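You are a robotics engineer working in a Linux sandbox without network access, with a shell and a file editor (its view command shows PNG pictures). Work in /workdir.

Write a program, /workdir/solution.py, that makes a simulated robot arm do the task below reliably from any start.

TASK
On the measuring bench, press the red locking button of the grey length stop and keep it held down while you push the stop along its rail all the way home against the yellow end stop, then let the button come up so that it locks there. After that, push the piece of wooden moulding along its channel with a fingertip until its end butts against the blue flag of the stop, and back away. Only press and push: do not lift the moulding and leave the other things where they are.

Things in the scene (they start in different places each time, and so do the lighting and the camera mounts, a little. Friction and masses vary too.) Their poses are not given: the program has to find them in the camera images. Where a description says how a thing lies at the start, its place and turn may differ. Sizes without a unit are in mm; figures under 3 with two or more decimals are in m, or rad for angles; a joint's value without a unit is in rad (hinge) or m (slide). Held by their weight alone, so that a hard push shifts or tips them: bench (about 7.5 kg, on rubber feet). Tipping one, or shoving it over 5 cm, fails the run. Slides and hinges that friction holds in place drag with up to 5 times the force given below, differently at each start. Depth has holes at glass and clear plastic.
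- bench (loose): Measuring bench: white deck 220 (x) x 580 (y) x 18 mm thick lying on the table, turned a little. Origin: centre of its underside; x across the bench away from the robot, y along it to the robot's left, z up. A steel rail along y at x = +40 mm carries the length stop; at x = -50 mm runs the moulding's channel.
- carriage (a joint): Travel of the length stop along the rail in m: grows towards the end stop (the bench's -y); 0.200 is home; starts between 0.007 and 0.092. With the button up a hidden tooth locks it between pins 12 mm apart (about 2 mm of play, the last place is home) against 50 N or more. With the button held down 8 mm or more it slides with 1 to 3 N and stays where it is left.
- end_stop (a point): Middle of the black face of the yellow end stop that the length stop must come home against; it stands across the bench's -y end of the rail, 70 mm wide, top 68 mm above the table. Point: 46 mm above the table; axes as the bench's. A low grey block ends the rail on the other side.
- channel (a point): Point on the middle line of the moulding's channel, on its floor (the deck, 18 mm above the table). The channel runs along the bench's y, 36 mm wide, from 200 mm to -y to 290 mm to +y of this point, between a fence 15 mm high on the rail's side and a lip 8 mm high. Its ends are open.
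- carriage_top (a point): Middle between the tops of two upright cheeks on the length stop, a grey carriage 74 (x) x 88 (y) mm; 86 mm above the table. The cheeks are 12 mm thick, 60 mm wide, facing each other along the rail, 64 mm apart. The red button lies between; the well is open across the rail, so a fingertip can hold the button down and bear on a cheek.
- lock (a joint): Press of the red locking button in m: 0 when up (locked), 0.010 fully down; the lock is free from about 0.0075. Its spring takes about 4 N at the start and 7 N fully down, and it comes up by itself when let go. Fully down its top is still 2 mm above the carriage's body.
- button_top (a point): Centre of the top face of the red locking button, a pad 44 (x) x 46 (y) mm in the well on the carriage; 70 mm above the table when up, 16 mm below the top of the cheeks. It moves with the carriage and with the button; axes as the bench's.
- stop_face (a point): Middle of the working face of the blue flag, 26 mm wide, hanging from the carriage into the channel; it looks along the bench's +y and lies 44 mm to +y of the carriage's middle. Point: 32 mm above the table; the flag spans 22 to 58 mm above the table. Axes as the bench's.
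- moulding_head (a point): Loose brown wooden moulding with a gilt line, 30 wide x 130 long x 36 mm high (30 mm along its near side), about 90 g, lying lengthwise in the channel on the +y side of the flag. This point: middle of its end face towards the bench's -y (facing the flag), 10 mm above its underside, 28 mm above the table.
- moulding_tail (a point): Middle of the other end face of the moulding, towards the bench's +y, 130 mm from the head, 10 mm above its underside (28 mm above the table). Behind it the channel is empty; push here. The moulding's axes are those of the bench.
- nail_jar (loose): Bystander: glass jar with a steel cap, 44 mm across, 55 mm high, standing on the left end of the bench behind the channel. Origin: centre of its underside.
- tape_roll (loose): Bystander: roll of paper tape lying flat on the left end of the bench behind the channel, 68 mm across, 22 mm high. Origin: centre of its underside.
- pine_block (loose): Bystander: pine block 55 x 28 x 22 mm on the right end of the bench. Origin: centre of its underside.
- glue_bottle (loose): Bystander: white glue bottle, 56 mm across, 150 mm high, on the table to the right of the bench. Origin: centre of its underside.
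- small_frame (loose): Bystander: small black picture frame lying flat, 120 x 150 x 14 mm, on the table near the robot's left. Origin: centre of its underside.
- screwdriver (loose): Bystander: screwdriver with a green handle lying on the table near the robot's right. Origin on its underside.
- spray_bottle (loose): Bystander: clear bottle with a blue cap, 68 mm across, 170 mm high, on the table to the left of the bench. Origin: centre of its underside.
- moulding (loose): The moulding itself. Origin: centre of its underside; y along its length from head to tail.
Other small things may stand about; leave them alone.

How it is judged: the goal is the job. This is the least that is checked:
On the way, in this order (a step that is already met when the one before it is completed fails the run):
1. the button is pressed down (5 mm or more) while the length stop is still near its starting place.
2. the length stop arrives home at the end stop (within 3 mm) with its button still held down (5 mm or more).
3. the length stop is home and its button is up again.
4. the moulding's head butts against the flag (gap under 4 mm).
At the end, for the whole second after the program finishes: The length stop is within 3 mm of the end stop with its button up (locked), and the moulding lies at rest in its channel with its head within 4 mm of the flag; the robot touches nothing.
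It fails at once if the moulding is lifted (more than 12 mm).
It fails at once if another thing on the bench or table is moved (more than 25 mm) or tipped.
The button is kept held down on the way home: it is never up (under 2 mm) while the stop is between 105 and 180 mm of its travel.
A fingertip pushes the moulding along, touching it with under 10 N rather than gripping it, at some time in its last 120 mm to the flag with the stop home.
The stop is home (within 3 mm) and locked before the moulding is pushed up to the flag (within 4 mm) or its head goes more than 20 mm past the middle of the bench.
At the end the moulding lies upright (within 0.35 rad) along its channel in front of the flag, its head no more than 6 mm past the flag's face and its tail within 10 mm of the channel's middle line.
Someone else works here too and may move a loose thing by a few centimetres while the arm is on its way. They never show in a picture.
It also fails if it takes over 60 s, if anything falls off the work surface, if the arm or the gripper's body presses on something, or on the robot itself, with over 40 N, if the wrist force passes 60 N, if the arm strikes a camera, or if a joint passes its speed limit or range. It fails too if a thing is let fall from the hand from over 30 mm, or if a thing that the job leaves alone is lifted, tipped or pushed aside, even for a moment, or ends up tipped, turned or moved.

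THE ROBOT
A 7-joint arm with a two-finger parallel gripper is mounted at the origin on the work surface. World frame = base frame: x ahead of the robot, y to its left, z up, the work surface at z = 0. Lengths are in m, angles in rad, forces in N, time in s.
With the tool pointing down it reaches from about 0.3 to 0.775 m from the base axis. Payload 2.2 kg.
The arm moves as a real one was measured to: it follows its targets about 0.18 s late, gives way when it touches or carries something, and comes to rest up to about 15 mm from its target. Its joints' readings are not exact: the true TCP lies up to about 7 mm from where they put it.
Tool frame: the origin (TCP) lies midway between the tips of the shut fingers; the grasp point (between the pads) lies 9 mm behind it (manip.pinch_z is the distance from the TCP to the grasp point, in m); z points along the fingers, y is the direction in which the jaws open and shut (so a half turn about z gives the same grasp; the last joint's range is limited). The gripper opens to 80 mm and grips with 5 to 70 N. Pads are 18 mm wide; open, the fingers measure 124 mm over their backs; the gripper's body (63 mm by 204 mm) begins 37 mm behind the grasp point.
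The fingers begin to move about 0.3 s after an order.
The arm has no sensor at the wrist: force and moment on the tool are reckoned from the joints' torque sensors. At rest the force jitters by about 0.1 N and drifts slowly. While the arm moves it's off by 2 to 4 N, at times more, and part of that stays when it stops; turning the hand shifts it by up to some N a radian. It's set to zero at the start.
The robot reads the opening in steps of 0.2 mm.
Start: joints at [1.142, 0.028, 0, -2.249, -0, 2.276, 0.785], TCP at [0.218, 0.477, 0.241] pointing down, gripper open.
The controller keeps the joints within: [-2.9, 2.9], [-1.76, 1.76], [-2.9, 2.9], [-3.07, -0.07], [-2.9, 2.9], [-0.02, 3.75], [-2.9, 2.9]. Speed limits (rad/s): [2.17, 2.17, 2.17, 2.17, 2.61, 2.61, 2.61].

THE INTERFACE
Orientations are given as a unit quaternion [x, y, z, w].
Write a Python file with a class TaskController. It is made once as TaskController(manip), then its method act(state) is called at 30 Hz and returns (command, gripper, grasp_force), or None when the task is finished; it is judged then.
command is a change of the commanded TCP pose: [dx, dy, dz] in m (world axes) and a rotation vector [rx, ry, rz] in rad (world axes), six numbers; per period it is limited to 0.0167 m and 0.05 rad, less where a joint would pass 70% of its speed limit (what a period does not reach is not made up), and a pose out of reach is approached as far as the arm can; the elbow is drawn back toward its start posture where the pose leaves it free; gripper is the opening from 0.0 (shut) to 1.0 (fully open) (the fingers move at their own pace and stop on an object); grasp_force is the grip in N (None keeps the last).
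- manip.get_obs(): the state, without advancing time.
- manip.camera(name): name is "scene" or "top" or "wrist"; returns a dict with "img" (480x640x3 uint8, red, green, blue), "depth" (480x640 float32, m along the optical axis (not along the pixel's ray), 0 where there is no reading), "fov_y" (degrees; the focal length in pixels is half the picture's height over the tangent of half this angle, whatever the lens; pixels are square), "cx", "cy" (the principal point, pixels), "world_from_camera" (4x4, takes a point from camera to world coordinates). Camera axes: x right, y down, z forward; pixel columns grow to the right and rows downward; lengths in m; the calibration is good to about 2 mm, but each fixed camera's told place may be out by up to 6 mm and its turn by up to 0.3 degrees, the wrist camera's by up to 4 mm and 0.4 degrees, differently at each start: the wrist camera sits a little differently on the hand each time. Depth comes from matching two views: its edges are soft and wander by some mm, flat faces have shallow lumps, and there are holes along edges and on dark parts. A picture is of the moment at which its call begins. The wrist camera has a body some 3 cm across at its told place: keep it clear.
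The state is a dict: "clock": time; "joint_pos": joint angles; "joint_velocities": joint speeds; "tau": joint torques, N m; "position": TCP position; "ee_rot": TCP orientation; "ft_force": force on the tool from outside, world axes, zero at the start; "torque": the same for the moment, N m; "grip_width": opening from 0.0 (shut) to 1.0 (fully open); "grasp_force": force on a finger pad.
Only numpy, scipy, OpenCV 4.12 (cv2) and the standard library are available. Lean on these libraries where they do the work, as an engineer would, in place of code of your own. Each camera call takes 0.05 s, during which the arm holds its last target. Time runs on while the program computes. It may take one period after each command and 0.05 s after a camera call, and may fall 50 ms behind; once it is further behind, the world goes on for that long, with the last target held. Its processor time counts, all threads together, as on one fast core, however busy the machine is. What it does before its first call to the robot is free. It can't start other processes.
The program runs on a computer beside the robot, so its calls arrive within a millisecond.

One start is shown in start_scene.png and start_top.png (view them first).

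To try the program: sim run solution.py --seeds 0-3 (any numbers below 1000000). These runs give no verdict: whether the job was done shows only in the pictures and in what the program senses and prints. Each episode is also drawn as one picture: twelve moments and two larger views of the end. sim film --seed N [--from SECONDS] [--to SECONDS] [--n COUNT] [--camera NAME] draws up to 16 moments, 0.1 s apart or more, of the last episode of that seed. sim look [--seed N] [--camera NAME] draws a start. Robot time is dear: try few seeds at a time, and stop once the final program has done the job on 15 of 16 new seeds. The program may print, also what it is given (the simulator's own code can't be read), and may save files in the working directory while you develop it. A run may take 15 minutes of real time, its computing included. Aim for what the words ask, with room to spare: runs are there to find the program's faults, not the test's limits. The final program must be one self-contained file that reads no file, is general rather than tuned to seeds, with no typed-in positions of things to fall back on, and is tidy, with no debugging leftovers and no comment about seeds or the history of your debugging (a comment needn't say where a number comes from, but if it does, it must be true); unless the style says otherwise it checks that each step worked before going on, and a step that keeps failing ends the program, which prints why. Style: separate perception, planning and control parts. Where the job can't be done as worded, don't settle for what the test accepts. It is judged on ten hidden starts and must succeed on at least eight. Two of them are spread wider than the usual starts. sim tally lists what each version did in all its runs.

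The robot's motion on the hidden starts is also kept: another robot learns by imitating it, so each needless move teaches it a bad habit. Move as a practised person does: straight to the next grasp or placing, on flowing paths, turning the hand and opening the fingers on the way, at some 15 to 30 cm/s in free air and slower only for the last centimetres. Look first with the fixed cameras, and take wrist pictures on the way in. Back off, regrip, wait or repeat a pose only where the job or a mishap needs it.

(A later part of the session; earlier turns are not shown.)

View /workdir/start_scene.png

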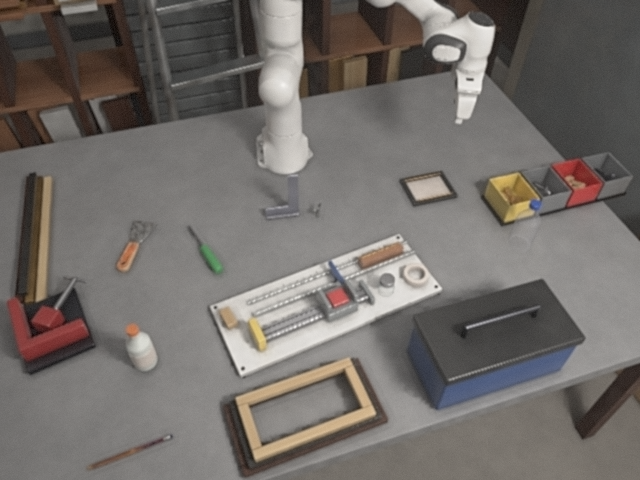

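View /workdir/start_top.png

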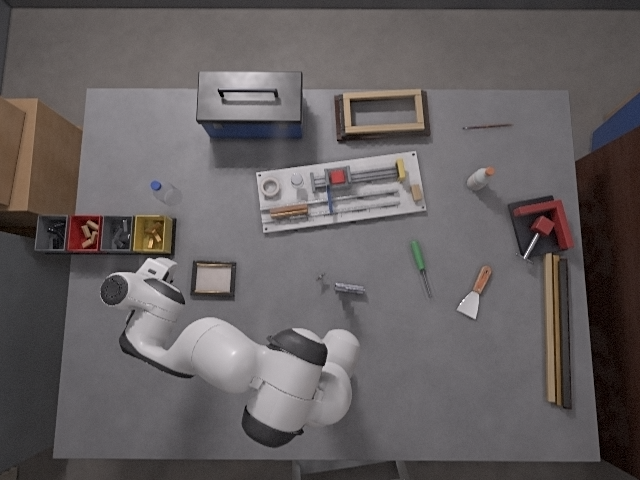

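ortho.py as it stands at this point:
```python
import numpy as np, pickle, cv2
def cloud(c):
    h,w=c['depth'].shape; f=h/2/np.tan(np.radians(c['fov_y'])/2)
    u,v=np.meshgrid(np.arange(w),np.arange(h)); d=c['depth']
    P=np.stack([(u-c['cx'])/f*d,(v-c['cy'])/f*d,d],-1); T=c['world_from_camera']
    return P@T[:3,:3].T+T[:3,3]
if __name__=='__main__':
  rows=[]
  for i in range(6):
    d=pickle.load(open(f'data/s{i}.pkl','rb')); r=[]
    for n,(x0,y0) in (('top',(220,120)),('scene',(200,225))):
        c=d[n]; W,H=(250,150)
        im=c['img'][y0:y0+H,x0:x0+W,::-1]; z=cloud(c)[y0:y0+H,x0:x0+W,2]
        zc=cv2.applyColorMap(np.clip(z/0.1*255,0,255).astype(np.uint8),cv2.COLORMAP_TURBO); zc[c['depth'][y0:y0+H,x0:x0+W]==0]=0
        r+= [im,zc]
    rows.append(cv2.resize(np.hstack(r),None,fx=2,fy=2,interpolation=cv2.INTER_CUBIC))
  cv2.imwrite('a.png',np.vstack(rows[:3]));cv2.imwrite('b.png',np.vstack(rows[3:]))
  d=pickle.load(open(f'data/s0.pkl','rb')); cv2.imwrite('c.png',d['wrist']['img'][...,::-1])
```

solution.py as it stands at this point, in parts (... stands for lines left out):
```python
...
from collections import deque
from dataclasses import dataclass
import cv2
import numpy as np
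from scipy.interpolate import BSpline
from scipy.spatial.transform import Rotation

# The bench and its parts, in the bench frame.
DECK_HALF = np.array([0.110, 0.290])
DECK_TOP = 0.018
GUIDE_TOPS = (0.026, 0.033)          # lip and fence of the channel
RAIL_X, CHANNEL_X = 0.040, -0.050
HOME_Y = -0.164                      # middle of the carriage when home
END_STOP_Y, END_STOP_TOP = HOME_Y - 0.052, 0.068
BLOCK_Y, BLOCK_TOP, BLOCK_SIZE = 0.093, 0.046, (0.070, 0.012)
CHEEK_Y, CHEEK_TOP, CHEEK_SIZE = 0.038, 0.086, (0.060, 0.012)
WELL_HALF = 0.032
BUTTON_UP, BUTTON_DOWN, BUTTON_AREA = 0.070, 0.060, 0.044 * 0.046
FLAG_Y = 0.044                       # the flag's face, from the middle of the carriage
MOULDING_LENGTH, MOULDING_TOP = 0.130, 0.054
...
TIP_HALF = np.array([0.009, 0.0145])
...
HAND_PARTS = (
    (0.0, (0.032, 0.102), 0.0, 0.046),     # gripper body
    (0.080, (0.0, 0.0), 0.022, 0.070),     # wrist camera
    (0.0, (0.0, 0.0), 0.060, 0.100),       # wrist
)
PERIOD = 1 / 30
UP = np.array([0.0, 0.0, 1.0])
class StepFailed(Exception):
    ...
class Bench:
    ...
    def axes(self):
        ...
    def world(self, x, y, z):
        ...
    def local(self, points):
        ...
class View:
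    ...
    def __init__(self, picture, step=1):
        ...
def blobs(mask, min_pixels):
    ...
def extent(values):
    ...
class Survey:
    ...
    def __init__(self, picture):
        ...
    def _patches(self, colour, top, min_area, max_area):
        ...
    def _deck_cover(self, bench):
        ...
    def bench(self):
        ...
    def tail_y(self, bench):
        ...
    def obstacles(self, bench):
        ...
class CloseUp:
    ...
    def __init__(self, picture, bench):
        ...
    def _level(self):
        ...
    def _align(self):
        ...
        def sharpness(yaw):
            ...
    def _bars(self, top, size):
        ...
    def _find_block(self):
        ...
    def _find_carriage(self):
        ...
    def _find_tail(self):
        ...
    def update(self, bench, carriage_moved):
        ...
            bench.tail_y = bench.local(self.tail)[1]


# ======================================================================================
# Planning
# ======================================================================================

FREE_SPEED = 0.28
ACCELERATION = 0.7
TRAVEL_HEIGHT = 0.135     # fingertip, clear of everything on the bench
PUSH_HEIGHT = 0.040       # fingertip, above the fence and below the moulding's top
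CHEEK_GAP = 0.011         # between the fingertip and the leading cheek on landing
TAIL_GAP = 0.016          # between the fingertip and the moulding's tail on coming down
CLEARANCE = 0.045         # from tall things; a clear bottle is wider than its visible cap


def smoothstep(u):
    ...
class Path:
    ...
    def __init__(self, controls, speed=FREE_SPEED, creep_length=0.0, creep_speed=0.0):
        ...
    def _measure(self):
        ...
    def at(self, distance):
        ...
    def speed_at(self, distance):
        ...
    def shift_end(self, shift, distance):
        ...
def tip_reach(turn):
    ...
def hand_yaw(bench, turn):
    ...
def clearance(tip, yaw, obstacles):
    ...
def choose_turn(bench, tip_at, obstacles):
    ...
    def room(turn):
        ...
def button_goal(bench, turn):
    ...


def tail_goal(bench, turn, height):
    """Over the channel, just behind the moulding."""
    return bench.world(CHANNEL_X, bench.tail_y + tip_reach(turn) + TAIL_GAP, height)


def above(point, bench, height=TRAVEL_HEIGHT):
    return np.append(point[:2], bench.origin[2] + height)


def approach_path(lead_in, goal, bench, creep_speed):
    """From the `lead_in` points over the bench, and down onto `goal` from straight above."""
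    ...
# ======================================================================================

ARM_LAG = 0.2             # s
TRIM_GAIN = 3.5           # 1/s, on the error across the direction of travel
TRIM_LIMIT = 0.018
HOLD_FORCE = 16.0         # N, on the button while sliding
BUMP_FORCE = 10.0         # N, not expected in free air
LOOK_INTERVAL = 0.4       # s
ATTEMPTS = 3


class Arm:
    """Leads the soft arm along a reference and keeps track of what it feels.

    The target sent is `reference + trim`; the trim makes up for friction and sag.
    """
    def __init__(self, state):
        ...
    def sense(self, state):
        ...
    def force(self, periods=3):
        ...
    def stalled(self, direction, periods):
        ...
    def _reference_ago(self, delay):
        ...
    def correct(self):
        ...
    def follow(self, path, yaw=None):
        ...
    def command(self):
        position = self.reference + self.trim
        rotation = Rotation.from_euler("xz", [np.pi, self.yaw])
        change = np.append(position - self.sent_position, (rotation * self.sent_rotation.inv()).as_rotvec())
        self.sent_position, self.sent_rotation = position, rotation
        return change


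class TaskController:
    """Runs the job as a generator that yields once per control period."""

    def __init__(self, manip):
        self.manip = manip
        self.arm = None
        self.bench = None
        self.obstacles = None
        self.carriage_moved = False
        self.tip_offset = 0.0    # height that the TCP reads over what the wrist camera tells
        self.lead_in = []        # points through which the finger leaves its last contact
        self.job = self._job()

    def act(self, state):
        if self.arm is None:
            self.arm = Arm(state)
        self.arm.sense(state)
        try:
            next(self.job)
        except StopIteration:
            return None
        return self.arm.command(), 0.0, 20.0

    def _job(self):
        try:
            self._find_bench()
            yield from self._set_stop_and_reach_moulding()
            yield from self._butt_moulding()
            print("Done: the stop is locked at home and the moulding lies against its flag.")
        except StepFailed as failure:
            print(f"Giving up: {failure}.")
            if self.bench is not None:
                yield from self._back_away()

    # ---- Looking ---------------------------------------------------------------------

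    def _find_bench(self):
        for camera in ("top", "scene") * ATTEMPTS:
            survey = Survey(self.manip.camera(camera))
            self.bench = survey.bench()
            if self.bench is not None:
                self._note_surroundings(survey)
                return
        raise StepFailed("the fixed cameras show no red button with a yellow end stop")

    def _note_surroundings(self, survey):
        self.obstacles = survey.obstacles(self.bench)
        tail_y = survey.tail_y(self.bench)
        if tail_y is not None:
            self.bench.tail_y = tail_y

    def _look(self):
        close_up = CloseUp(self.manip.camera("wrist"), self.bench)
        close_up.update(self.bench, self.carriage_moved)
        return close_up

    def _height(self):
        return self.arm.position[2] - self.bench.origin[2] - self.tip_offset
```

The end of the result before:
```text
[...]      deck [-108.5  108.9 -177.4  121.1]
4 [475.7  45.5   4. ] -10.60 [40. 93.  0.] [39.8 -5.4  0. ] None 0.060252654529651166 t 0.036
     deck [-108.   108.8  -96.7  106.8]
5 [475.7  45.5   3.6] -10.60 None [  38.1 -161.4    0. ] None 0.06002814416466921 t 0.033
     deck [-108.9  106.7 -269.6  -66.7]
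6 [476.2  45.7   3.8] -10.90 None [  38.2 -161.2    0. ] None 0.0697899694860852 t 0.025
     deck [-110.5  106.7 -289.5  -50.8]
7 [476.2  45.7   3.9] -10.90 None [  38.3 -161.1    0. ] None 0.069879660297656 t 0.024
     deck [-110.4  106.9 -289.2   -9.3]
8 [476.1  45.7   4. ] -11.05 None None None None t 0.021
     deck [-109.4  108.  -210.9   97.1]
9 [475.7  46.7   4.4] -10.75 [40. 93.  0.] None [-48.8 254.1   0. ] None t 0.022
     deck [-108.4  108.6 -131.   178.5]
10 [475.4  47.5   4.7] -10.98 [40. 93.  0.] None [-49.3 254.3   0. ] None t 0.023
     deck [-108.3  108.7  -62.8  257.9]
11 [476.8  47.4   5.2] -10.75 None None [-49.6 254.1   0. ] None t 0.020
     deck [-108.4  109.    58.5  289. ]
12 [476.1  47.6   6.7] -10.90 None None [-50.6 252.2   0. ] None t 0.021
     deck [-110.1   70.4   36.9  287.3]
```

```bash
cd /workdir; python3 - <<'E'
s=open('solution.py').read()
s=s.replace("HOME_Y = -0.164 ","HOME_Y = -0.160 ")
a=s.index('def above(point'); b=s.index('# ====',a)
s=s[:a]+'''def way_out(reference, position, bench, back_off):
    """Control points that unload a contact, `back_off` along the bench, and rise clear."""
    free = position + back_off * bench.axes[:, 1]
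    top = np.append(free[:2], bench.origin[2] + TRAVEL_HEIGHT)
    if position[2] > top[2] - 0.03:
        return [reference]
    return [reference, free, (free + top) / 2, top]


def approach_path(lead_in, goal):
    """From the `lead_in` control points over the bench and down onto `goal` from above."""
    controls = list(lead_in)
    over = goal + 0.06 * UP
    span = over - controls[-1]
    bend = span * min(0.1 / max(np.linalg.norm(span), 1e-6), 0.3)
    if len(controls) > 1:
        controls.append(controls[-1] + bend)
    controls += [over - bend, over, goal + 0.015 * UP, goal]
    return Path(controls, creep_length=0.015, creep_speed=TOUCH_SPEED)


def stroke_path(start, contact, overrun, speed, creep_speed):
    """Straight to an expected contact, then slowly on past it."""
    direction = (contact - start) / np.linalg.norm(contact - start)
    return Path([start, contact + overrun * direction], speed, overrun, creep_speed)


'''+s[b:]
s=s.replace("FREE_SPEED = 0.28\n","FREE_SPEED, STROKE_SPEED, TOUCH_SPEED = 0.28, 0.14, 0.06    # m/s\n").replace("ACCELERATION = 0.7\n","ACCELERATION = 0.7        # m/s^2\n")
s=s.replace("LOOK_INTERVAL = 0.4       # s\nATTEMPTS = 3\n","JAM_FORCE = 32.0          # N, more than the stop ever drags\nLOOKS = (0.24, 0.12, 0.03)    # way left at which the wrist camera looks during an approach\nATTEMPTS = 4\n")
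a=s.index('class TaskController')
s=s[:a]+'''class TaskController:
    """Runs the job as a generator that yields once per control period."""

    def __init__(self, manip):
        self.manip = manip
        self.arm = None
        self.bench = None
        self.obstacles = None
        self.turn = 0.0
        self.rest_force = np.zeros(3)   # what the force reads with nothing touched
        self.tip_offset = 0.0           # error of the wrist camera's heights, felt on the button
        self.back_off = 0.0             # how far along the bench to leave the present contact
        self.carriage_moved = False
        self.stop_locked = False
        self.job = self._job()

    def act(self, state):
        if self.arm is None:
            self.arm = Arm(state)
        self.arm.sense(state)
        try:
            next(self.job)
        except StopIteration:
            return None
        return self.arm.command(), 0.0, 20.0

    def _job(self):
        for _ in range(ATTEMPTS):
            try:
                if self.bench is None:
                    self._find_bench()
                if not self.stop_locked:
                    yield from self._reach_button()
                    yield from self._press_button()
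                    yield from self._slide_home()
                yield from self._reach_tail()
                yield from self._push_moulding()
                yield from self._back_away()
                self._check_moulding()
                print("Done: the stop is locked at home and the moulding lies against its flag.")
                return
            except StepFailed as failure:
                print(f"Step failed at {self.arm.clock:.1f} s: {failure}.")
                self.arm.speed = 0.0
        if self.bench is not None:
            yield from self._back_away()
        print(f"Giving up after {ATTEMPTS} failed attempts.")

    # ---- Looking and checking --------------------------------------------------------

    def _surveys(self):
        return (Survey(self.manip.camera(name)) for name in ("top", "scene"))

    def _find_bench(self):
        for survey in self._surveys():
            self.bench = survey.bench()
            if self.bench is not None:
                self.obstacles = survey.obstacles(self.bench)
                return
        raise StepFailed("the fixed cameras do not show the bench")

    def _find_moulding(self):
        for survey in self._surveys():
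            tail_y = survey.tail_y(self.bench)
            if tail_y is not None:
                self.bench.tail_y = tail_y
                self.obstacles = survey.obstacles(self.bench)
                return
        if self.bench.tail_y is None:
            raise StepFailed("the moulding is not to be seen in its channel")

    def _look(self):
        close_up = CloseUp(self.manip.camera("wrist"), self.bench)
        close_up.update(self.bench, self.carriage_moved)
        return close_up

    def _check_stop(self):
        close_up = self._look()
        if close_up.carriage is None:
            raise StepFailed("the length stop is not to be seen after letting it go")
        # The next locking place is 12 mm from home.
        if self.bench.carriage_y - HOME_Y > 0.006:
            raise StepFailed(f"the stop is {1000 * (self.bench.carriage_y - HOME_Y):.0f} mm short of home")
        if close_up.button_height < BUTTON_UP - 0.002:
            raise StepFailed("the button has not come up")
        self.stop_locked = True

    def _check_moulding(self):
        if self._look().tail is None:
            raise StepFailed("the moulding is not to be seen after pushing it")
        gap = self.bench.tail_y - MOULDING_LENGTH - (HOME_Y + FLAG_Y)
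        if gap > 0.003:
            raise StepFailed(f"the moulding is {1000 * gap:.0f} mm short of the flag")

    def _tip_height(self):
        return self.bench.local(self.arm.position)[2] - self.tip_offset

    def _load(self):
        """The force on the finger in the bench's axes."""
        return (self.arm.force() - self.rest_force) @ self.bench.axes

    # ---- Moving through free air -----------------------------------------------------

    def _way_out(self):
        points = way_out(self.arm.reference, self.arm.position, self.bench, self.back_off)
        self.back_off = 0.0
        return points

    def _approach(self, find_goal):
        """Fly to a goal, looking on the way and bending the path to where it is now seen."""
        arm = self.arm
        for _ in range(ATTEMPTS):
            goal = find_goal()
            lead_in = self._way_out()
            path = approach_path(lead_in, goal)
            unloaded = 0.08 if len(lead_in) > 1 else 0.0
            looks = [left for left in LOOKS if left < path.length]
            for distance in arm.follow(path, hand_yaw(self.bench, self.turn)):
                if distance > unloaded:
                    arm.correct()
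                    if np.linalg.norm(arm.force() - arm.force(20)) > BUMP_FORCE:
                        raise StepFailed("the hand bumped into something")
                if looks and path.length - distance < looks[0]:
                    looks.pop(0)
                    self._look()
                    shift = find_goal() - goal
                    if not looks and np.linalg.norm(shift) > 0.007:
                        break    # too late to bend the path: come in anew
                    path.shift_end(shift, distance)
                    goal = goal + shift
                yield
            else:
                self.rest_force = arm.force(6)
                return
            arm.speed = 0.0
        raise StepFailed("the goal keeps moving")

    def _reach_button(self):
        bench = self.bench
        self.carriage_moved = False
        self.turn = choose_turn(bench, lambda turn: button_goal(bench, turn) - 0.014 * UP, self.obstacles)
        yield from self._approach(lambda: button_goal(bench, self.turn))

    def _reach_tail(self):
        """Let the button come up, check the stop in passing and come down behind the moulding."""
        bench = self.bench
        self._find_moulding()
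        height = PUSH_HEIGHT + self.tip_offset
        self.turn = choose_turn(bench, lambda turn: tail_goal(bench, turn, height), self.obstacles)
        for _ in self._approach(lambda: tail_goal(bench, self.turn, height)):
            if not self.stop_locked and self._tip_height() > CHEEK_TOP + 0.005:
                self._check_stop()
            yield

    def _back_away(self):
        points = self._way_out()
        if len(points) > 1:
            yield from self.arm.follow(Path(points))

    # ---- Working in contact ----------------------------------------------------------

    def _press_button(self):
        """Go on down until the button bottoms out."""
        arm = self.arm
        bottom = arm.reference - 0.014 * UP
        for _ in arm.follow(stroke_path(arm.reference, bottom, 0.04, TOUCH_SPEED, TOUCH_SPEED)):
            yield
            if self._load()[2] > HOLD_FORCE - 4 and arm.stalled(-UP, 2):
                break
        else:
            raise StepFailed("the finger felt no button")
        offset = self.bench.local(arm.position)[2] - BUTTON_DOWN
        if abs(offset) > 0.009:
            raise StepFailed(f"the finger stopped {1000 * offset:.0f} mm above the button's lowest place")
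        self.tip_offset = offset

    def _slide_home(self):
        """Push the stop along the rail with the button held until it stands against the end stop."""
        arm, bench = self.arm, self.bench
        across, along = bench.axes[:, 0], bench.axes[:, 1]
        travel = max(bench.carriage_y - HOME_Y, 0.0)
        start = arm.position
        home = arm.reference - (travel + 0.005) * along
        free_trim = arm.trim.copy()
        drags = [0.0]
        self.carriage_moved = True
        self.back_off = -0.003      # go on leaning towards home while the button comes up
        arm.speed = 0.0
        try:
            for _ in arm.follow(stroke_path(arm.reference, home, 0.11, STROKE_SPEED, 0.045)):
                side_force, drag, hold = self._load()
                side_error = (start - arm.position) @ across
                arm.trim += PERIOD * (0.002 * (hold - HOLD_FORCE) * UP
                                      + (0.001 * side_force + 2.0 * side_error) * across)
                yield
                near_home = (start - arm.position) @ along > travel - 0.005
                if not arm.stalled(-along, 4):
                    drags.append(drag)
                elif near_home and drag > max(np.median(drags), 4.0) + 7.0:
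                    return
                if drag > JAM_FORCE:
                    raise StepFailed("the stop jams on its rail")
            raise StepFailed("the finger felt no end stop")
        finally:
            arm.reference = arm.reference + arm.trim - free_trim
            arm.trim = free_trim
            arm.speed = 0.0

    def _push_moulding(self):
        """Push the moulding's tail along the channel until the finger is stopped."""
        arm, bench = self.arm, self.bench
        along = bench.axes[:, 1]
        stroke = max(bench.tail_y - MOULDING_LENGTH - HOME_Y - FLAG_Y, 0.0) + TAIL_GAP
        path = stroke_path(arm.reference, arm.reference - (stroke - 0.004) * along, 0.045, STROKE_SPEED, 0.025)
        start_time = arm.clock
        for distance in arm.follow(path):
            if distance < TAIL_GAP:
                arm.speed = min(arm.speed, TOUCH_SPEED)
            arm.correct()
            yield
            if self._load()[2] > BUMP_FORCE:
                raise StepFailed("the finger came down on something")
            rise = (arm.force() - np.median(arm.forces, axis=0)) @ along
            under_way = arm.clock > start_time + 0.6
            if under_way and (arm.stalled(-along, 7) or rise > 2.5 and arm.stalled(-along, 4) or rise > 8.0):
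                break
        self.back_off = 0.02
        arm.speed = 0.0
'''
open('solution.py','w').write(s)
E
cat > dev_tail.py <<'E'


# ---- development wrapper
import pickle, os, time
_Base = TaskController
class TaskController(_Base):
    def __init__(s, m):
        super().__init__(m); s.L=[]; s.pics=[]; s.ph='start'; s.ev=[]
        for n in ('_reach_button','_press_button','_slide_home','_reach_tail','_push_moulding','_back_away'):
            def w(f=getattr(s,n),n=n):
                s.ph=n; s.ev.append((n,s.arm.clock)); yield from f()
            setattr(s,n,w)
    def _look(s):
        p=s.manip.camera('wrist'); t=time.process_time()
        c=CloseUp(p,s.bench); c.update(s.bench,s.carriage_moved); b=s.bench
        s.pics.append(p)
        f=lambda q: None if q is None else np.round(b.local(q)[:2]*1000,1).tolist()
        if VERBOSE: print('  look %.2f'%s.arm.clock,np.round(b.local(s.arm.position)*1000).tolist(),'o',np.round(b.origin*1000,1).tolist(),'yaw %.2f'%np.degrees(b.yaw),'blk',c.block is not None,'car',f(c.carriage),'tail',f(c.tail),'btn',c.button_height and round(c.button_height*1000,1),'%.0fms'%((time.process_time()-t)*1e3))
        return c
    def act(s, st):
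        r=super().act(st); a=s.arm
        if s.bench is not None: s.L.append((s.ph,np.r_[a.clock,a.position,a.reference,a.trim,st['ft_force'],s.rest_force,s.bench.origin,s.bench.yaw,s.bench.carriage_y,s.bench.tail_y or 0,s.tip_offset]))
        if r is None:
            print(' '.join('%s %.1f'%e for e in s.ev),'turn %.0f'%np.degrees(s.turn),'tipoff %.1f'%(s.tip_offset*1e3))
            tag='%d_%d'%(s.L[0][1][16]*1e4,s.L[0][1][17]*1e4+5000); print('tag',tag)
            pickle.dump((s.L,s.pics),open('data/r%s.pkl'%tag,'wb'))
        return r
VERBOSE=True
E
cat > show.py <<'E'
import sys,pickle,numpy as np
from scipy.spatial.transform import Rotation as R
np.set_printoptions(precision=1,suppress=True,linewidth=200,floatmode='fixed',formatter={'float':lambda x:'%6.1f'%x})
L,_=pickle.load(open('data/r%s.pkl'%sys.argv[1],'rb')); k=int(sys.argv[2]) if len(sys.argv)>2 else 3
for i,(ph,r) in enumerate(L):
    if i%k or i==0 or (len(sys.argv)>3 and not any(a in ph for a in sys.argv[3:])): continue
    A=R.from_euler('z',r[19]).as_matrix(); q=L[i-1][1]
    print('%-8s %5.2f'%(ph[1:9],r[0]),(r[1:4]-r[16:19])@A*1000,'ref',(r[4:7]-r[16:19])@A*1000,'trim',r[7:10]@A*1000,'F',(r[10:13]-r[13:16])@A,'v %.0f'%(np.linalg.norm(r[1:4]-q[1:4])/(r[0]-q[0])*1000))
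E
cat solution.py dev_tail.py > dev.py; sim run dev.py --seeds 0-1
```

```text
seed 0: ran (15.4 s)
  peaks (forces smoothed over 0.04 s; joint_speed as a share of its limit): {'wrist_N': 42.17, 'joint_speed': 0.32}
  printed:
      look 1.52 [-128.0, 148.0, 181.0] o [474.9, 48.4, 5.1] yaw -10.98 blk True car None tail [-49.1, 252.0] btn None 35ms
      look 1.97 [-57.0, 72.0, 156.0] o [474.8, 47.4, 4.5] yaw -10.82 blk True car [39.8, -7.6] tail [-49.0, 254.5] btn 65.2 24ms
      look 2.52 [33.0, -10.0, 128.0] o [475.1, 45.6, 4.3] yaw -10.82 blk True car [39.9, -7.3] tail None btn 65.0 23ms
    Step failed at 6.2 s: the hand bumped into something.
      look 6.62 [47.0, -18.0, 88.0] o [445.7, -105.2, 3.8] yaw -10.90 blk False car [40.0, -7.3] tail None btn 69.8 28ms
      look 6.70 [45.0, -17.0, 85.0] o [445.6, -105.0, 3.8] yaw -11.05 blk False car [40.0, -7.3] tail None btn 69.8 28ms
      look 7.48 [46.0, -22.0, 128.0] o [445.4, -105.1, 3.7] yaw -10.75 blk False car [40.0, -7.3] tail None btn 69.9 26ms
    Step failed at 9.4 s: the stop jams on its rail.
    Step failed at 9.9 s: the hand bumped into something.
      look 10.23 [34.0, -30.0, 73.0] o [445.2, -106.5, 3.8] yaw -10.67 blk False car [40.0, -7.3] tail None btn 69.9 32ms
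      look 11.02 [36.0, -21.0, 136.0] o [445.0, -106.3, 3.7] yaw -10.98 blk False car [40.0, -7.3] tail None btn 69.8 24ms
    Step failed at 13.0 s: the stop jams on its rail.
    Giving up after 4 failed attempts.
    _reach_button 0.0 _press_button 3.0 _slide_home 3.6 _reach_tail 5.6 _reach_button 6.2 _press_button 8.0 _slide_home 8.7 _reach_button 9.4 _reach_button 9.9 _press_button 11.5 _slide_home 12.2 _back_away 13.0 turn 0 tipoff -1.3
    tag 4750_5481
seed 1: ran (17.25 s)
  peaks (forces smoothed over 0.04 s; joint_speed as a share of its limit): {'wrist_N': 40.31, 'joint_speed': 0.41}
  printed:
      look 1.68 [-100.0, 226.0, 177.0] o [582.8, 6.1, 3.0] yaw 10.42 blk True car [39.9, 27.3] tail [-50.0, 241.7] btn 64.6 28ms
      look 2.20 [-21.0, 127.0, 153.0] o [583.2, 4.6, 2.8] yaw 10.50 blk True car [39.5, 27.3] tail [-49.5, 241.1] btn 64.6 28ms
      look 2.72 [34.0, 27.0, 128.0] o [582.7, 3.7, 2.9] yaw 10.35 blk True car [40.1, 27.5] tail [-49.5, 242.1] btn 64.6 32ms
    Step failed at 6.5 s: the hand bumped into something.
      look 7.25 [62.0, -174.0, 95.0] o [592.9, 11.7, 2.8] yaw 3.62 blk False car None tail None btn None 29ms
      look 7.83 [56.0, 77.0, 131.0] o [616.3, -182.4, 2.5] yaw 10.35 blk False car [40.0, 27.5] tail None btn 70.3 28ms
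      look 8.68 [25.0, 37.0, 131.0] o [615.9, -182.2, 2.5] yaw 10.35 blk False car [40.0, 27.5] tail None btn 70.1 24ms
    Step failed at 10.6 s: the stop jams on its rail.
    Step failed at 11.1 s: the hand bumped into something.
      look 11.47 [70.0, -11.0, 73.0] o [607.1, -175.2, 2.9] yaw 3.55 blk False car None tail None btn None 28ms
      look 12.32 [44.0, 24.0, 124.0] o [622.0, -197.5, 2.5] yaw 10.19 blk False car [40.0, 27.5] tail None btn 70.0 28ms
      look 12.97 [32.0, 23.0, 128.0] o [621.9, -197.7, 2.4] yaw 10.27 blk False car [40.0, 27.5] tail None btn 70.0 24ms
    Step failed at 14.9 s: the stop jams on its rail.
    Giving up after 4 failed attempts.
    _reach_button 0.0 _press_button 3.2 _slide_home 3.8 _reach_tail 6.0 _reach_button 6.5 _press_button 9.2 _slide_home 9.8 _reach_button 10.6 _reach_button 11.1 _press_button 13.4 _slide_home 14.2 _back_away 14.9 turn 0 tipoff 1.0
    tag 5796_5134
seed 0 drawn, picture: /workdir/pics/film_9_0.png
seed 1 drawn, picture: /workdir/pics/film_9_1.png
2 run
```

```bash
cd /workdir; python3 show.py 4750_5481 3 | head -66; python3 show.py 5796_5134 3 | sed -n 22,72p; python3 - <<'E'
import pickle,cv2,numpy as np
L,p=pickle.load(open('data/r5796_5134.pkl','rb'))
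from ortho import cloud
im=p[3]['img'][...,::-1].copy(); h=cloud(p[3])[...,2]-0.003; m=im.copy(); m[(abs(h-.026)<.0012)|(abs(h-.033)<.0012)]=(0,255,0)
cv2.imwrite('a.png',np.hstack([im,m]))
E
```

View /workdir/a.png

```text
reach_bu  0.15 [-334.7  372.1  242.0] ref [-329.4  366.6  240.5] trim [  -0.0   -0.0   -0.0] F [   0.1   -0.1    0.1] v 0
reach_bu  0.25 [-334.1  371.9  242.0] ref [-319.9  356.7  237.7] trim [  -0.0   -0.0   -0.0] F [  -0.9   -0.6   -0.6] v 13
reach_bu  0.35 [-330.3  370.3  241.3] ref [-305.6  341.9  233.6] trim [  -0.4   -0.4   -0.1] F [  -2.5   -0.5    0.7] v 62
reach_bu  0.45 [-321.4  364.0  237.6] ref [-287.1  322.6  228.3] trim [  -1.2   -1.2    0.2] F [  -2.8    0.3   -1.0] v 144
reach_bu  0.55 [-306.6  352.1  231.7] ref [-268.1  302.9  222.8] trim [  -2.5   -2.7    1.2] F [  -2.2    1.6   -0.7] v 226
reach_bu  0.65 [-287.2  334.8  225.6] ref [-249.0  283.1  217.3] trim [  -4.2   -4.8    2.6] F [  -1.2    2.0    0.7] v 283
reach_bu  0.75 [-266.3  314.0  220.4] ref [-230.0  263.3  211.8] trim [  -6.3   -7.2    4.0] F [  -1.1    1.7   -1.1] v 304
reach_bu  0.85 [-246.6  291.3  216.3] ref [-210.9  243.6  206.3] trim [  -8.2   -9.2    4.8] F [   0.9    0.7   -0.4] v 301
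reach_bu  0.95 [-228.5  268.2  212.7] ref [-191.9  223.8  200.8] trim [  -9.6  -10.6    5.0] F [  -1.4    0.3   -0.4] v 293
reach_bu  1.05 [-211.4  245.3  208.9] ref [-172.8  204.0  195.3] trim [ -10.2  -11.0    4.4] F [  -1.1    0.8   -1.9] v 288
reach_bu  1.15 [-194.2  223.0  204.2] ref [-153.8  184.2  189.9] trim [ -10.0  -10.6    3.4] F [  -1.1   -0.1   -0.9] v 285
reach_bu  1.25 [-176.6  201.6  198.6] ref [-134.7  164.5  184.4] trim [  -9.2   -9.5    2.4] F [  -1.7   -0.9    0.9] v 283
reach_bu  1.35 [-158.6  180.9  193.0] ref [-115.6  144.7  178.9] trim [  -8.0   -8.1    1.4] F [  -1.9   -0.6   -1.4] v 278
reach_bu  1.45 [-140.9  160.6  188.9] ref [ -96.6  124.9  173.4] trim [  -6.4   -6.2    0.1] F [  -1.9    0.2   -1.3] v 271
reach_bu  1.60 [-112.6  131.3  177.6] ref [ -77.0  105.1  162.8] trim [  -4.8   -4.1   -1.7] F [  -0.9    2.0   -1.8] v 273
reach_bu  1.70 [ -98.2  114.3  172.0] ref [ -58.0   85.3  157.7] trim [  -2.9   -1.8   -3.5] F [  -3.7   -0.6   -0.2] v 211
reach_bu  1.80 [ -85.2   98.8  165.6] ref [ -38.9   65.3  153.0] trim [  -0.6    0.7   -4.6] F [  -2.4   -0.6   -0.8] v 219
reach_bu  1.90 [ -69.3   82.5  159.3] ref [ -19.7   45.4  148.5] trim [   2.0    3.3   -5.0] F [  -2.6   -0.4   -0.9] v 246
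reach_bu  2.05 [ -39.8   57.7  152.3] ref [  -0.7   26.4  144.6] trim [   4.2    5.3   -5.0] F [  -1.1   -0.4   -0.9] v 272
reach_bu  2.15 [ -22.2   42.6  148.1] ref [  17.6    6.1  139.2] trim [   5.5    6.6   -4.7] F [  -3.5    1.6   -1.1] v 218
reach_bu  2.25 [  -5.7   28.9  144.6] ref [  31.4   -9.6  130.7] trim [   6.2    7.2   -4.4] F [  -4.1    0.6    0.2] v 224
reach_bu  2.35 [  11.6   12.9  140.3] ref [  38.6  -17.8  120.2] trim [   6.4    7.3   -4.1] F [  -1.7   -0.8   -2.4] v 244
reach_bu  2.45 [  26.5   -3.4  133.7] ref [  40.0  -19.5  109.0] trim [   6.4    7.1   -3.8] F [  -2.2    0.4    0.2] v 217
reach_bu  2.60 [  37.4  -15.3  118.7] ref [  39.4  -18.0   94.8] trim [   6.6    6.8   -3.5] F [  -1.6   -0.4   -1.3] v 141
reach_bu  2.70 [  39.1  -16.3  107.5] ref [  39.8  -18.9   86.4] trim [   6.8    6.3   -3.5] F [  -3.0   -1.0   -1.6] v 111
reach_bu  2.80 [  39.1  -14.6   96.6] ref [  40.0  -19.3   80.4] trim [   6.8    5.4   -3.5] F [  -2.4   -0.6   -0.6] v 108
reach_bu  2.90 [  39.0  -13.8   87.2] ref [  40.0  -19.3   74.4] trim [   7.0    3.8   -3.3] F [  -1.6    0.6   -0.5] v 87
press_bu  3.00 [  39.3  -14.5   79.9] ref [  40.0  -19.3   70.0] trim [   7.1    3.2   -3.2] F [  -0.0    0.7   -1.0] v 68
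press_bu  3.10 [  39.9  -16.3   74.6] ref [  40.0  -19.3   64.0] trim [   7.1    3.2   -3.2] F [   1.0    0.5   -0.6] v 52
press_bu  3.20 [  40.4  -17.6   70.1] ref [  40.0  -19.3   58.0] trim [   7.1    3.2   -3.2] F [  -0.4   -1.0   -0.0] v 46
press_bu  3.30 [  40.6  -18.0   65.4] ref [  40.0  -19.3   52.0] trim [   7.1    3.2   -3.2] F [  -1.3   -0.1   -0.0] v 49
press_bu  3.40 [  40.7  -18.0   61.3] ref [  40.0  -19.3   46.0] trim [   7.1    3.2   -3.2] F [  -4.3   -1.5    6.6] v 31
press_bu  3.50 [  40.7  -17.9   59.0] ref [  40.0  -19.3   40.0] trim [   7.1    3.2   -3.2] F [  -5.8   -0.4    8.1] v 22
slide_ho  3.60 [  40.7  -17.3   58.3] ref [  40.0  -20.1   36.0] trim [   6.8    3.2   -3.1] F [ -10.6   -1.5   18.7] v 10
slide_ho  3.70 [  40.8  -16.1   58.2] ref [  40.0  -27.1   36.0] trim [   5.6    3.2   -2.4] F [ -11.4   -1.5   20.5] v 13
slide_ho  3.80 [  40.8  -15.9   58.2] ref [  40.0  -40.3   36.0] trim [   4.5    3.2   -1.5] F [ -11.9    0.7   19.9] v 3
slide_ho  3.90 [  41.0  -17.2   58.2] ref [  40.0  -54.3   36.0] trim [   3.2    3.2   -0.6] F [ -14.1    2.6   22.3] v 25
slide_ho  4.00 [  40.9  -23.6   58.2] ref [  40.0  -68.3   36.0] trim [   1.7    3.2    0.5] F [ -14.3    5.5   22.1] v 84
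slide_ho  4.10 [  40.8  -35.4   58.2] ref [  40.0  -82.3   36.0] trim [   0.4    3.2    1.5] F [ -11.9    3.8   19.9] v 133
slide_ho  4.20 [  40.7  -50.4   58.2] ref [  40.0  -96.3   36.0] trim [  -0.8    3.2    2.2] F [ -11.5    4.8   19.9] v 155
slide_ho  4.30 [  40.5  -66.1   58.2] ref [  40.0 -110.3   36.0] trim [  -1.8    3.2    2.7] F [  -9.3    4.0   16.0] v 158
slide_ho  4.40 [  40.3  -81.6   58.2] ref [  40.0 -124.3   36.0] trim [  -2.8    3.2    2.9] F [ -10.2    3.2   17.0] v 153
slide_ho  4.50 [  40.2  -96.6   58.2] ref [  40.0 -138.3   36.0] trim [  -3.6    3.2    3.4] F [  -8.9    2.4   18.7] v 148
slide_ho  4.60 [  40.1 -111.1   58.2] ref [  40.0 -152.3   36.0] trim [  -4.4    3.2    3.9] F [  -9.1    3.6   17.9] v 145
slide_ho  4.70 [  39.9 -125.5   58.2] ref [  40.0 -166.3   36.0] trim [  -5.1    3.2    4.1] F [  -8.1    4.4   18.5] v 144
slide_ho  4.80 [  39.8 -139.9   58.2] ref [  40.0 -177.2   36.0] trim [  -5.8    3.2    4.3] F [  -8.7    4.2   16.1] v 144
slide_ho  4.90 [  39.6 -154.1   58.2] ref [  40.0 -181.9   36.0] trim [  -6.3    3.2    4.2] F [  -6.7    3.5   14.3] v 139
slide_ho  5.00 [  39.4 -165.9   58.4] ref [  40.0 -186.4   36.0] trim [  -6.7    3.2    3.5] F [  -4.9    1.7    9.5] v 105
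slide_ho  5.10 [  39.4 -173.2   58.3] ref [  40.0 -190.9   36.0] trim [  -6.7    3.2    2.4] F [  -2.4    6.6   10.1] v 53
slide_ho  5.20 [  39.5 -173.5   58.2] ref [  40.0 -195.4   36.0] trim [  -6.9    3.2    1.8] F [  -6.8    4.5   16.9] v 2
slide_ho  5.30 [  39.5 -173.6   58.1] ref [  40.0 -199.9   36.0] trim [  -7.3    3.2    2.2] F [  -6.5    7.3   18.0] v 1
slide_ho  5.40 [  39.5 -173.7   58.1] ref [  40.0 -204.4   36.0] trim [  -7.7    3.2    2.5] F [  -6.3    9.5   17.4] v 1
slide_ho  5.50 [  39.5 -173.9   58.1] ref [  40.0 -208.9   36.0] trim [  -8.1    3.2    2.8] F [  -5.7   11.2   16.9] v 1
reach_ta  5.65 [  39.4 -174.2   58.1] ref [  25.6 -208.5   43.1] trim [   7.1    3.2   -3.2] F [  -4.9   13.1   16.0] v 3
reach_ta  5.75 [  39.6 -174.8   58.1] ref [  28.9 -200.8   47.2] trim [   7.1    3.2   -3.2] F [  -3.0   12.4   15.5] v 4
reach_ta  5.85 [  39.6 -174.6   58.2] ref [  34.5 -188.3   56.1] trim [   7.1    3.2   -3.2] F [  -3.7   10.0   12.3] v 2
reach_ta  5.95 [  39.8 -174.4   58.5] ref [  38.7 -178.6   69.0] trim [   7.1    3.2   -3.2] F [  -3.3    4.1    6.8] v 4
reach_ta  6.05 [  39.9 -174.2   59.6] ref [  39.5 -177.0   81.7] trim [   7.1    3.2   -3.2] F [  -6.0    0.7    4.9] v 21
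reach_ta  6.15 [  40.3 -174.1   64.5] ref [  39.5 -177.0  100.4] trim [   7.1    3.2   -3.2] F [  -4.4   -0.3    3.4] v 64
reach_bu  6.25 [  42.8 -173.5   74.2] ref [  39.6 -176.6  101.8] trim [   6.9    2.7   -3.1] F [  -1.7    0.5   -2.1] v 119
reach_bu  6.35 [  46.5 -172.8   86.7] ref [  40.0 -175.6   90.2] trim [   6.9    2.7   -3.1] F [   0.1    0.1    0.5] v 126
reach_bu  6.45 [  48.3 -172.5   93.6] ref [  40.5 -174.5   79.8] trim [   6.9    2.7   -3.1] F [  -1.4   -0.1    1.4] v 38
reach_bu  6.55 [  47.4 -172.1   91.4] ref [  40.7 -174.0   85.3] trim [   6.9    2.7   -3.1] F [  -1.3   -0.7    0.6] v 47
reach_bu  6.70 [  45.4  -17.1   84.9] ref [  41.5  -20.7  100.0] trim [   6.9    2.7   -3.1] F [  -0.7    1.7   -1.0] v 43
reach_bu  6.85 [  46.4  -16.8   85.7] ref [  41.5  -25.8  118.2] trim [   6.9    2.7   -3.1] F [  -2.0    1.1   -2.3] v 20
reach_bu  6.95 [  48.2  -17.2   90.7] ref [  41.4  -28.3  130.6] trim [   6.1    2.4   -3.1] F [  -2.5   -0.7   -1.0] v 75
reach_bu  2.35 [  -1.6   91.6  147.3] ref [  21.1   48.8  139.5] trim [   8.5    6.3   -4.6] F [   5.0    3.3   -1.2] v 241
reach_bu  2.45 [   8.4   72.8  143.7] ref [  32.1   29.3  131.9] trim [   8.3    6.1   -4.5] F [   3.2    4.2   -0.9] v 213
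reach_bu  2.55 [  19.1   53.7  140.1] ref [  38.4   18.3  121.8] trim [   8.1    6.0   -4.3] F [   3.8    3.9    1.0] v 225
reach_bu  2.65 [  28.8   35.4  134.2] ref [  40.0   15.4  110.9] trim [   8.0    5.9   -4.2] F [   3.3    2.4    1.5] v 207
reach_bu  2.80 [  37.0   19.9  118.9] ref [  40.5   16.1   96.2] trim [   8.4    5.6   -3.8] F [   3.6    4.1   -0.6] v 145
reach_bu  2.90 [  38.4   17.9  107.6] ref [  40.1   15.6   87.0] trim [   9.2    5.1   -3.7] F [   1.4    3.7    0.0] v 110
reach_bu  3.00 [  39.7   19.5   96.9] ref [  40.0   15.5   81.0] trim [   9.7    4.1   -3.7] F [   2.8    2.5   -0.3] v 108
reach_bu  3.10 [  40.6   21.0   87.4] ref [  40.0   15.5   75.0] trim [   9.7    2.5   -3.6] F [   1.8    4.2   -0.4] v 90
press_bu  3.20 [  41.3   21.0   80.0] ref [  40.0   15.5   70.0] trim [   9.6    1.8   -3.6] F [   0.1   -0.7    0.9] v 68
press_bu  3.30 [  41.7   19.8   74.4] ref [  40.0   15.5   64.0] trim [   9.6    1.8   -3.6] F [  -1.3   -1.2    0.3] v 53
press_bu  3.40 [  41.9   18.7   69.6] ref [  40.0   15.5   58.0] trim [   9.6    1.8   -3.6] F [  -1.5   -0.7    1.5] v 48
press_bu  3.50 [  42.1   18.3   64.8] ref [  40.0   15.5   52.0] trim [   9.6    1.8   -3.6] F [  -1.0    0.6    3.5] v 47
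press_bu  3.60 [  42.1   18.4   62.5] ref [  40.0   15.5   46.0] trim [   9.6    1.8   -3.6] F [  -0.9    0.3    5.3] v 14
press_bu  3.70 [  42.1   18.4   61.1] ref [  40.0   15.5   40.0] trim [   9.6    1.8   -3.6] F [  -2.6   -0.0    4.8] v 17
slide_ho  3.80 [  42.2   18.4   60.3] ref [  40.0   14.7   36.0] trim [   9.3    1.8   -3.7] F [  -8.7    2.3   15.4] v 3
slide_ho  3.90 [  42.2   18.3   60.2] ref [  40.0    7.7   36.0] trim [   8.4    1.8   -3.7] F [  -9.6    2.3   18.1] v 1
slide_ho  4.00 [  42.1   18.1   60.2] ref [  40.0   -5.5   36.0] trim [   7.5    1.8   -3.3] F [  -9.2    4.2   17.9] v 5
slide_ho  4.10 [  42.0   15.1   60.3] ref [  40.0  -19.5   36.0] trim [   6.7    1.8   -3.1] F [  -6.3    5.6   13.3] v 47
slide_ho  4.20 [  41.9    7.0   60.4] ref [  40.0  -33.5   36.0] trim [   6.2    1.8   -3.6] F [  -5.3    2.8   13.0] v 98
slide_ho  4.30 [  41.8   -5.4   60.4] ref [  40.0  -47.5   36.0] trim [   5.8    1.8   -4.3] F [  -4.6    5.0   13.4] v 135
slide_ho  4.40 [  41.6  -20.2   60.4] ref [  40.0  -61.5   36.0] trim [   5.3    1.8   -4.9] F [  -4.1    3.4   13.2] v 151
slide_ho  4.50 [  41.5  -35.4   60.4] ref [  40.0  -75.5   36.0] trim [   5.0    1.8   -5.5] F [  -3.3    2.1   14.7] v 152
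slide_ho  4.60 [  41.4  -50.4   60.4] ref [  40.0  -89.5   36.0] trim [   4.7    1.8   -5.9] F [  -5.7    3.5   16.1] v 149
slide_ho  4.70 [  41.3  -65.0   60.4] ref [  40.0 -103.5   36.0] trim [   4.4    1.8   -6.1] F [  -5.0    4.0   14.3] v 144
slide_ho  4.80 [  41.2  -79.1   60.4] ref [  40.0 -117.5   36.0] trim [   4.2    1.8   -6.3] F [  -2.4    4.5   15.3] v 140
slide_ho  4.90 [  41.0  -93.0   60.4] ref [  40.0 -131.5   36.0] trim [   4.0    1.8   -6.3] F [  -4.8    4.7   15.3] v 139
slide_ho  5.00 [  40.9 -106.8   60.4] ref [  40.0 -145.5   36.0] trim [   3.8    1.8   -6.6] F [  -5.5    3.2   14.9] v 139
slide_ho  5.10 [  40.8 -120.7   60.5] ref [  40.0 -159.5   36.0] trim [   3.7    1.8   -6.7] F [  -2.0    4.8   16.0] v 139
slide_ho  5.20 [  40.7 -134.7   60.5] ref [  40.0 -172.9   36.0] trim [   3.7    1.8   -6.8] F [  -2.6    4.7   15.2] v 140
slide_ho  5.30 [  40.5 -148.6   60.5] ref [  40.0 -179.7   36.0] trim [   3.7    1.8   -6.9] F [  -4.8    3.9   15.7] v 139
slide_ho  5.40 [  40.4 -161.6   60.5] ref [  40.0 -184.2   36.0] trim [   3.7    1.8   -7.0] F [  -3.3    1.8   17.3] v 122
slide_ho  5.50 [  40.4 -171.3   60.5] ref [  40.0 -188.7   36.0] trim [   3.6    1.8   -7.0] F [  -3.7    4.2   14.8] v 85
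slide_ho  5.60 [  40.5 -172.2   60.5] ref [  40.0 -193.2   36.0] trim [   3.4    1.8   -6.8] F [  -7.7    8.1   18.1] v 4
slide_ho  5.70 [  40.5 -172.3   60.5] ref [  40.0 -197.7   36.0] trim [   3.0    1.8   -6.7] F [  -7.7    8.7   17.1] v 2
slide_ho  5.80 [  40.5 -172.5   60.5] ref [  40.0 -202.2   36.0] trim [   2.6    1.8   -6.5] F [  -7.4    9.5   17.2] v 2
slide_ho  5.90 [  40.5 -172.7   60.5] ref [  40.0 -206.7   36.0] trim [   2.2    1.8   -6.2] F [  -8.1   12.2   17.1] v 2
reach_ta  6.05 [  40.9 -174.1   60.5] ref [  32.9 -206.5   34.9] trim [   9.6    1.8   -3.6] F [  -6.4   12.6   17.0] v 15
reach_ta  6.15 [  41.6 -175.6   60.5] ref [  34.6 -199.6   41.0] trim [   9.6    1.8   -3.6] F [  -6.8   12.6   15.1] v 13
reach_ta  6.25 [  42.0 -176.1   60.6] ref [  37.4 -188.5   52.7] trim [   9.6    1.8   -3.6] F [  -7.6   10.4   12.6] v 3
reach_ta  6.35 [  42.2 -175.8   60.8] ref [  40.0 -177.9   69.3] trim [   9.6    1.8   -3.6] F [  -9.3    6.1    8.7] v 5
reach_ta  6.45 [  42.7 -175.8   62.0] ref [  40.5 -175.9   84.1] trim [   9.6    1.8   -3.6] F [  -6.7    2.5    5.2] v 23
reach_bu  6.55 [  43.9 -175.9   68.0] ref [  40.6 -175.9  102.7] trim [   9.1    1.6   -3.4] F [  -2.2    1.6    2.5] v 82
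reach_bu  6.65 [  46.9 -175.9   79.1] ref [  41.3 -175.9   95.7] trim [   9.1    1.6   -3.4] F [   0.6    1.0   -0.4] v 128
reach_bu  6.75 [  49.8 -175.2   90.1] ref [  42.7 -175.9   83.6] trim [   9.1    1.6   -3.4] F [  -0.4   -1.4    0.1] v 95
reach_bu  6.85 [  50.7 -174.5   92.7] ref [  43.9 -175.9   81.2] trim [   9.1    1.6   -3.4] F [   0.3    1.0   -0.4] v 11
reach_bu  6.95 [  49.4 -173.2   88.0] ref [  43.9 -175.9   90.6] trim [   9.1    1.6   -3.4] F [   0.8    0.2    1.5] v 63
reach_bu  7.05 [  48.2 -172.2   83.7] ref [  43.9 -175.9  106.9] trim [   9.1    1.6   -3.4] F [   1.6   -2.2   -1.9] v 28
reach_bu  7.15 [  49.6 -172.7   85.7] ref [  43.9 -175.6  121.6] trim [   9.1    1.6   -3.4] F [  -0.4   -1.1   -1.8] v 52
reach_bu  7.25 [  61.6 -173.7   94.9] ref [  52.8 -171.6  129.7] trim [   8.9    2.6   -3.4] F [  -2.1   -0.4   -2.5] v 117
reach_bu  7.40 [  64.0 -172.7  114.8] ref [  51.3 -160.0  134.1] trim [   6.5    1.3   -3.1] F [   0.3   -0.7   -0.8] v 126
reach_bu  7.50 [  65.2 -169.6  124.7] ref [  49.3 -140.8  134.9] trim [   2.5   -0.5   -2.0] F [  -0.9   -0.3    0.3] v 97
Traceback (most recent call last):
  File "/workdir/show.py", line 8, in <module>
    print('%-8s %5.2f'%(ph[1:9],r[0]),(r[1:4]-r[16:19])@A*1000,'ref',(r[4:7]-r[16:19])@A*1000,'trim',r[7:10]@A*1000,'F',(r[10:13]-r[13:16])@A,'v %.0f'%(np.linalg.norm(r[1:4]-q[1:4])/(r[0]-q[0])*1000))
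    ~~~~~^^^^^^^^^^^^^^^^^^^^^^^^^^^^^^^^^^^^^^^^^^^^^^^^^^^^^^^^^^^^^^^^^^^^^^^^^^^^^^^^^^^^^^^^^^^^^^^^^^^^^^^^^^^^^^^^^^^^^^^^^^^^^^^^^^^^^^^^^^^^^^^^^^^^^^^^^^^^^^^^^^^^^^^^^^^^^^^^^^^^^^^^^^^^^^^
BrokenPipeError: [Errno 32] Broken pipe
```

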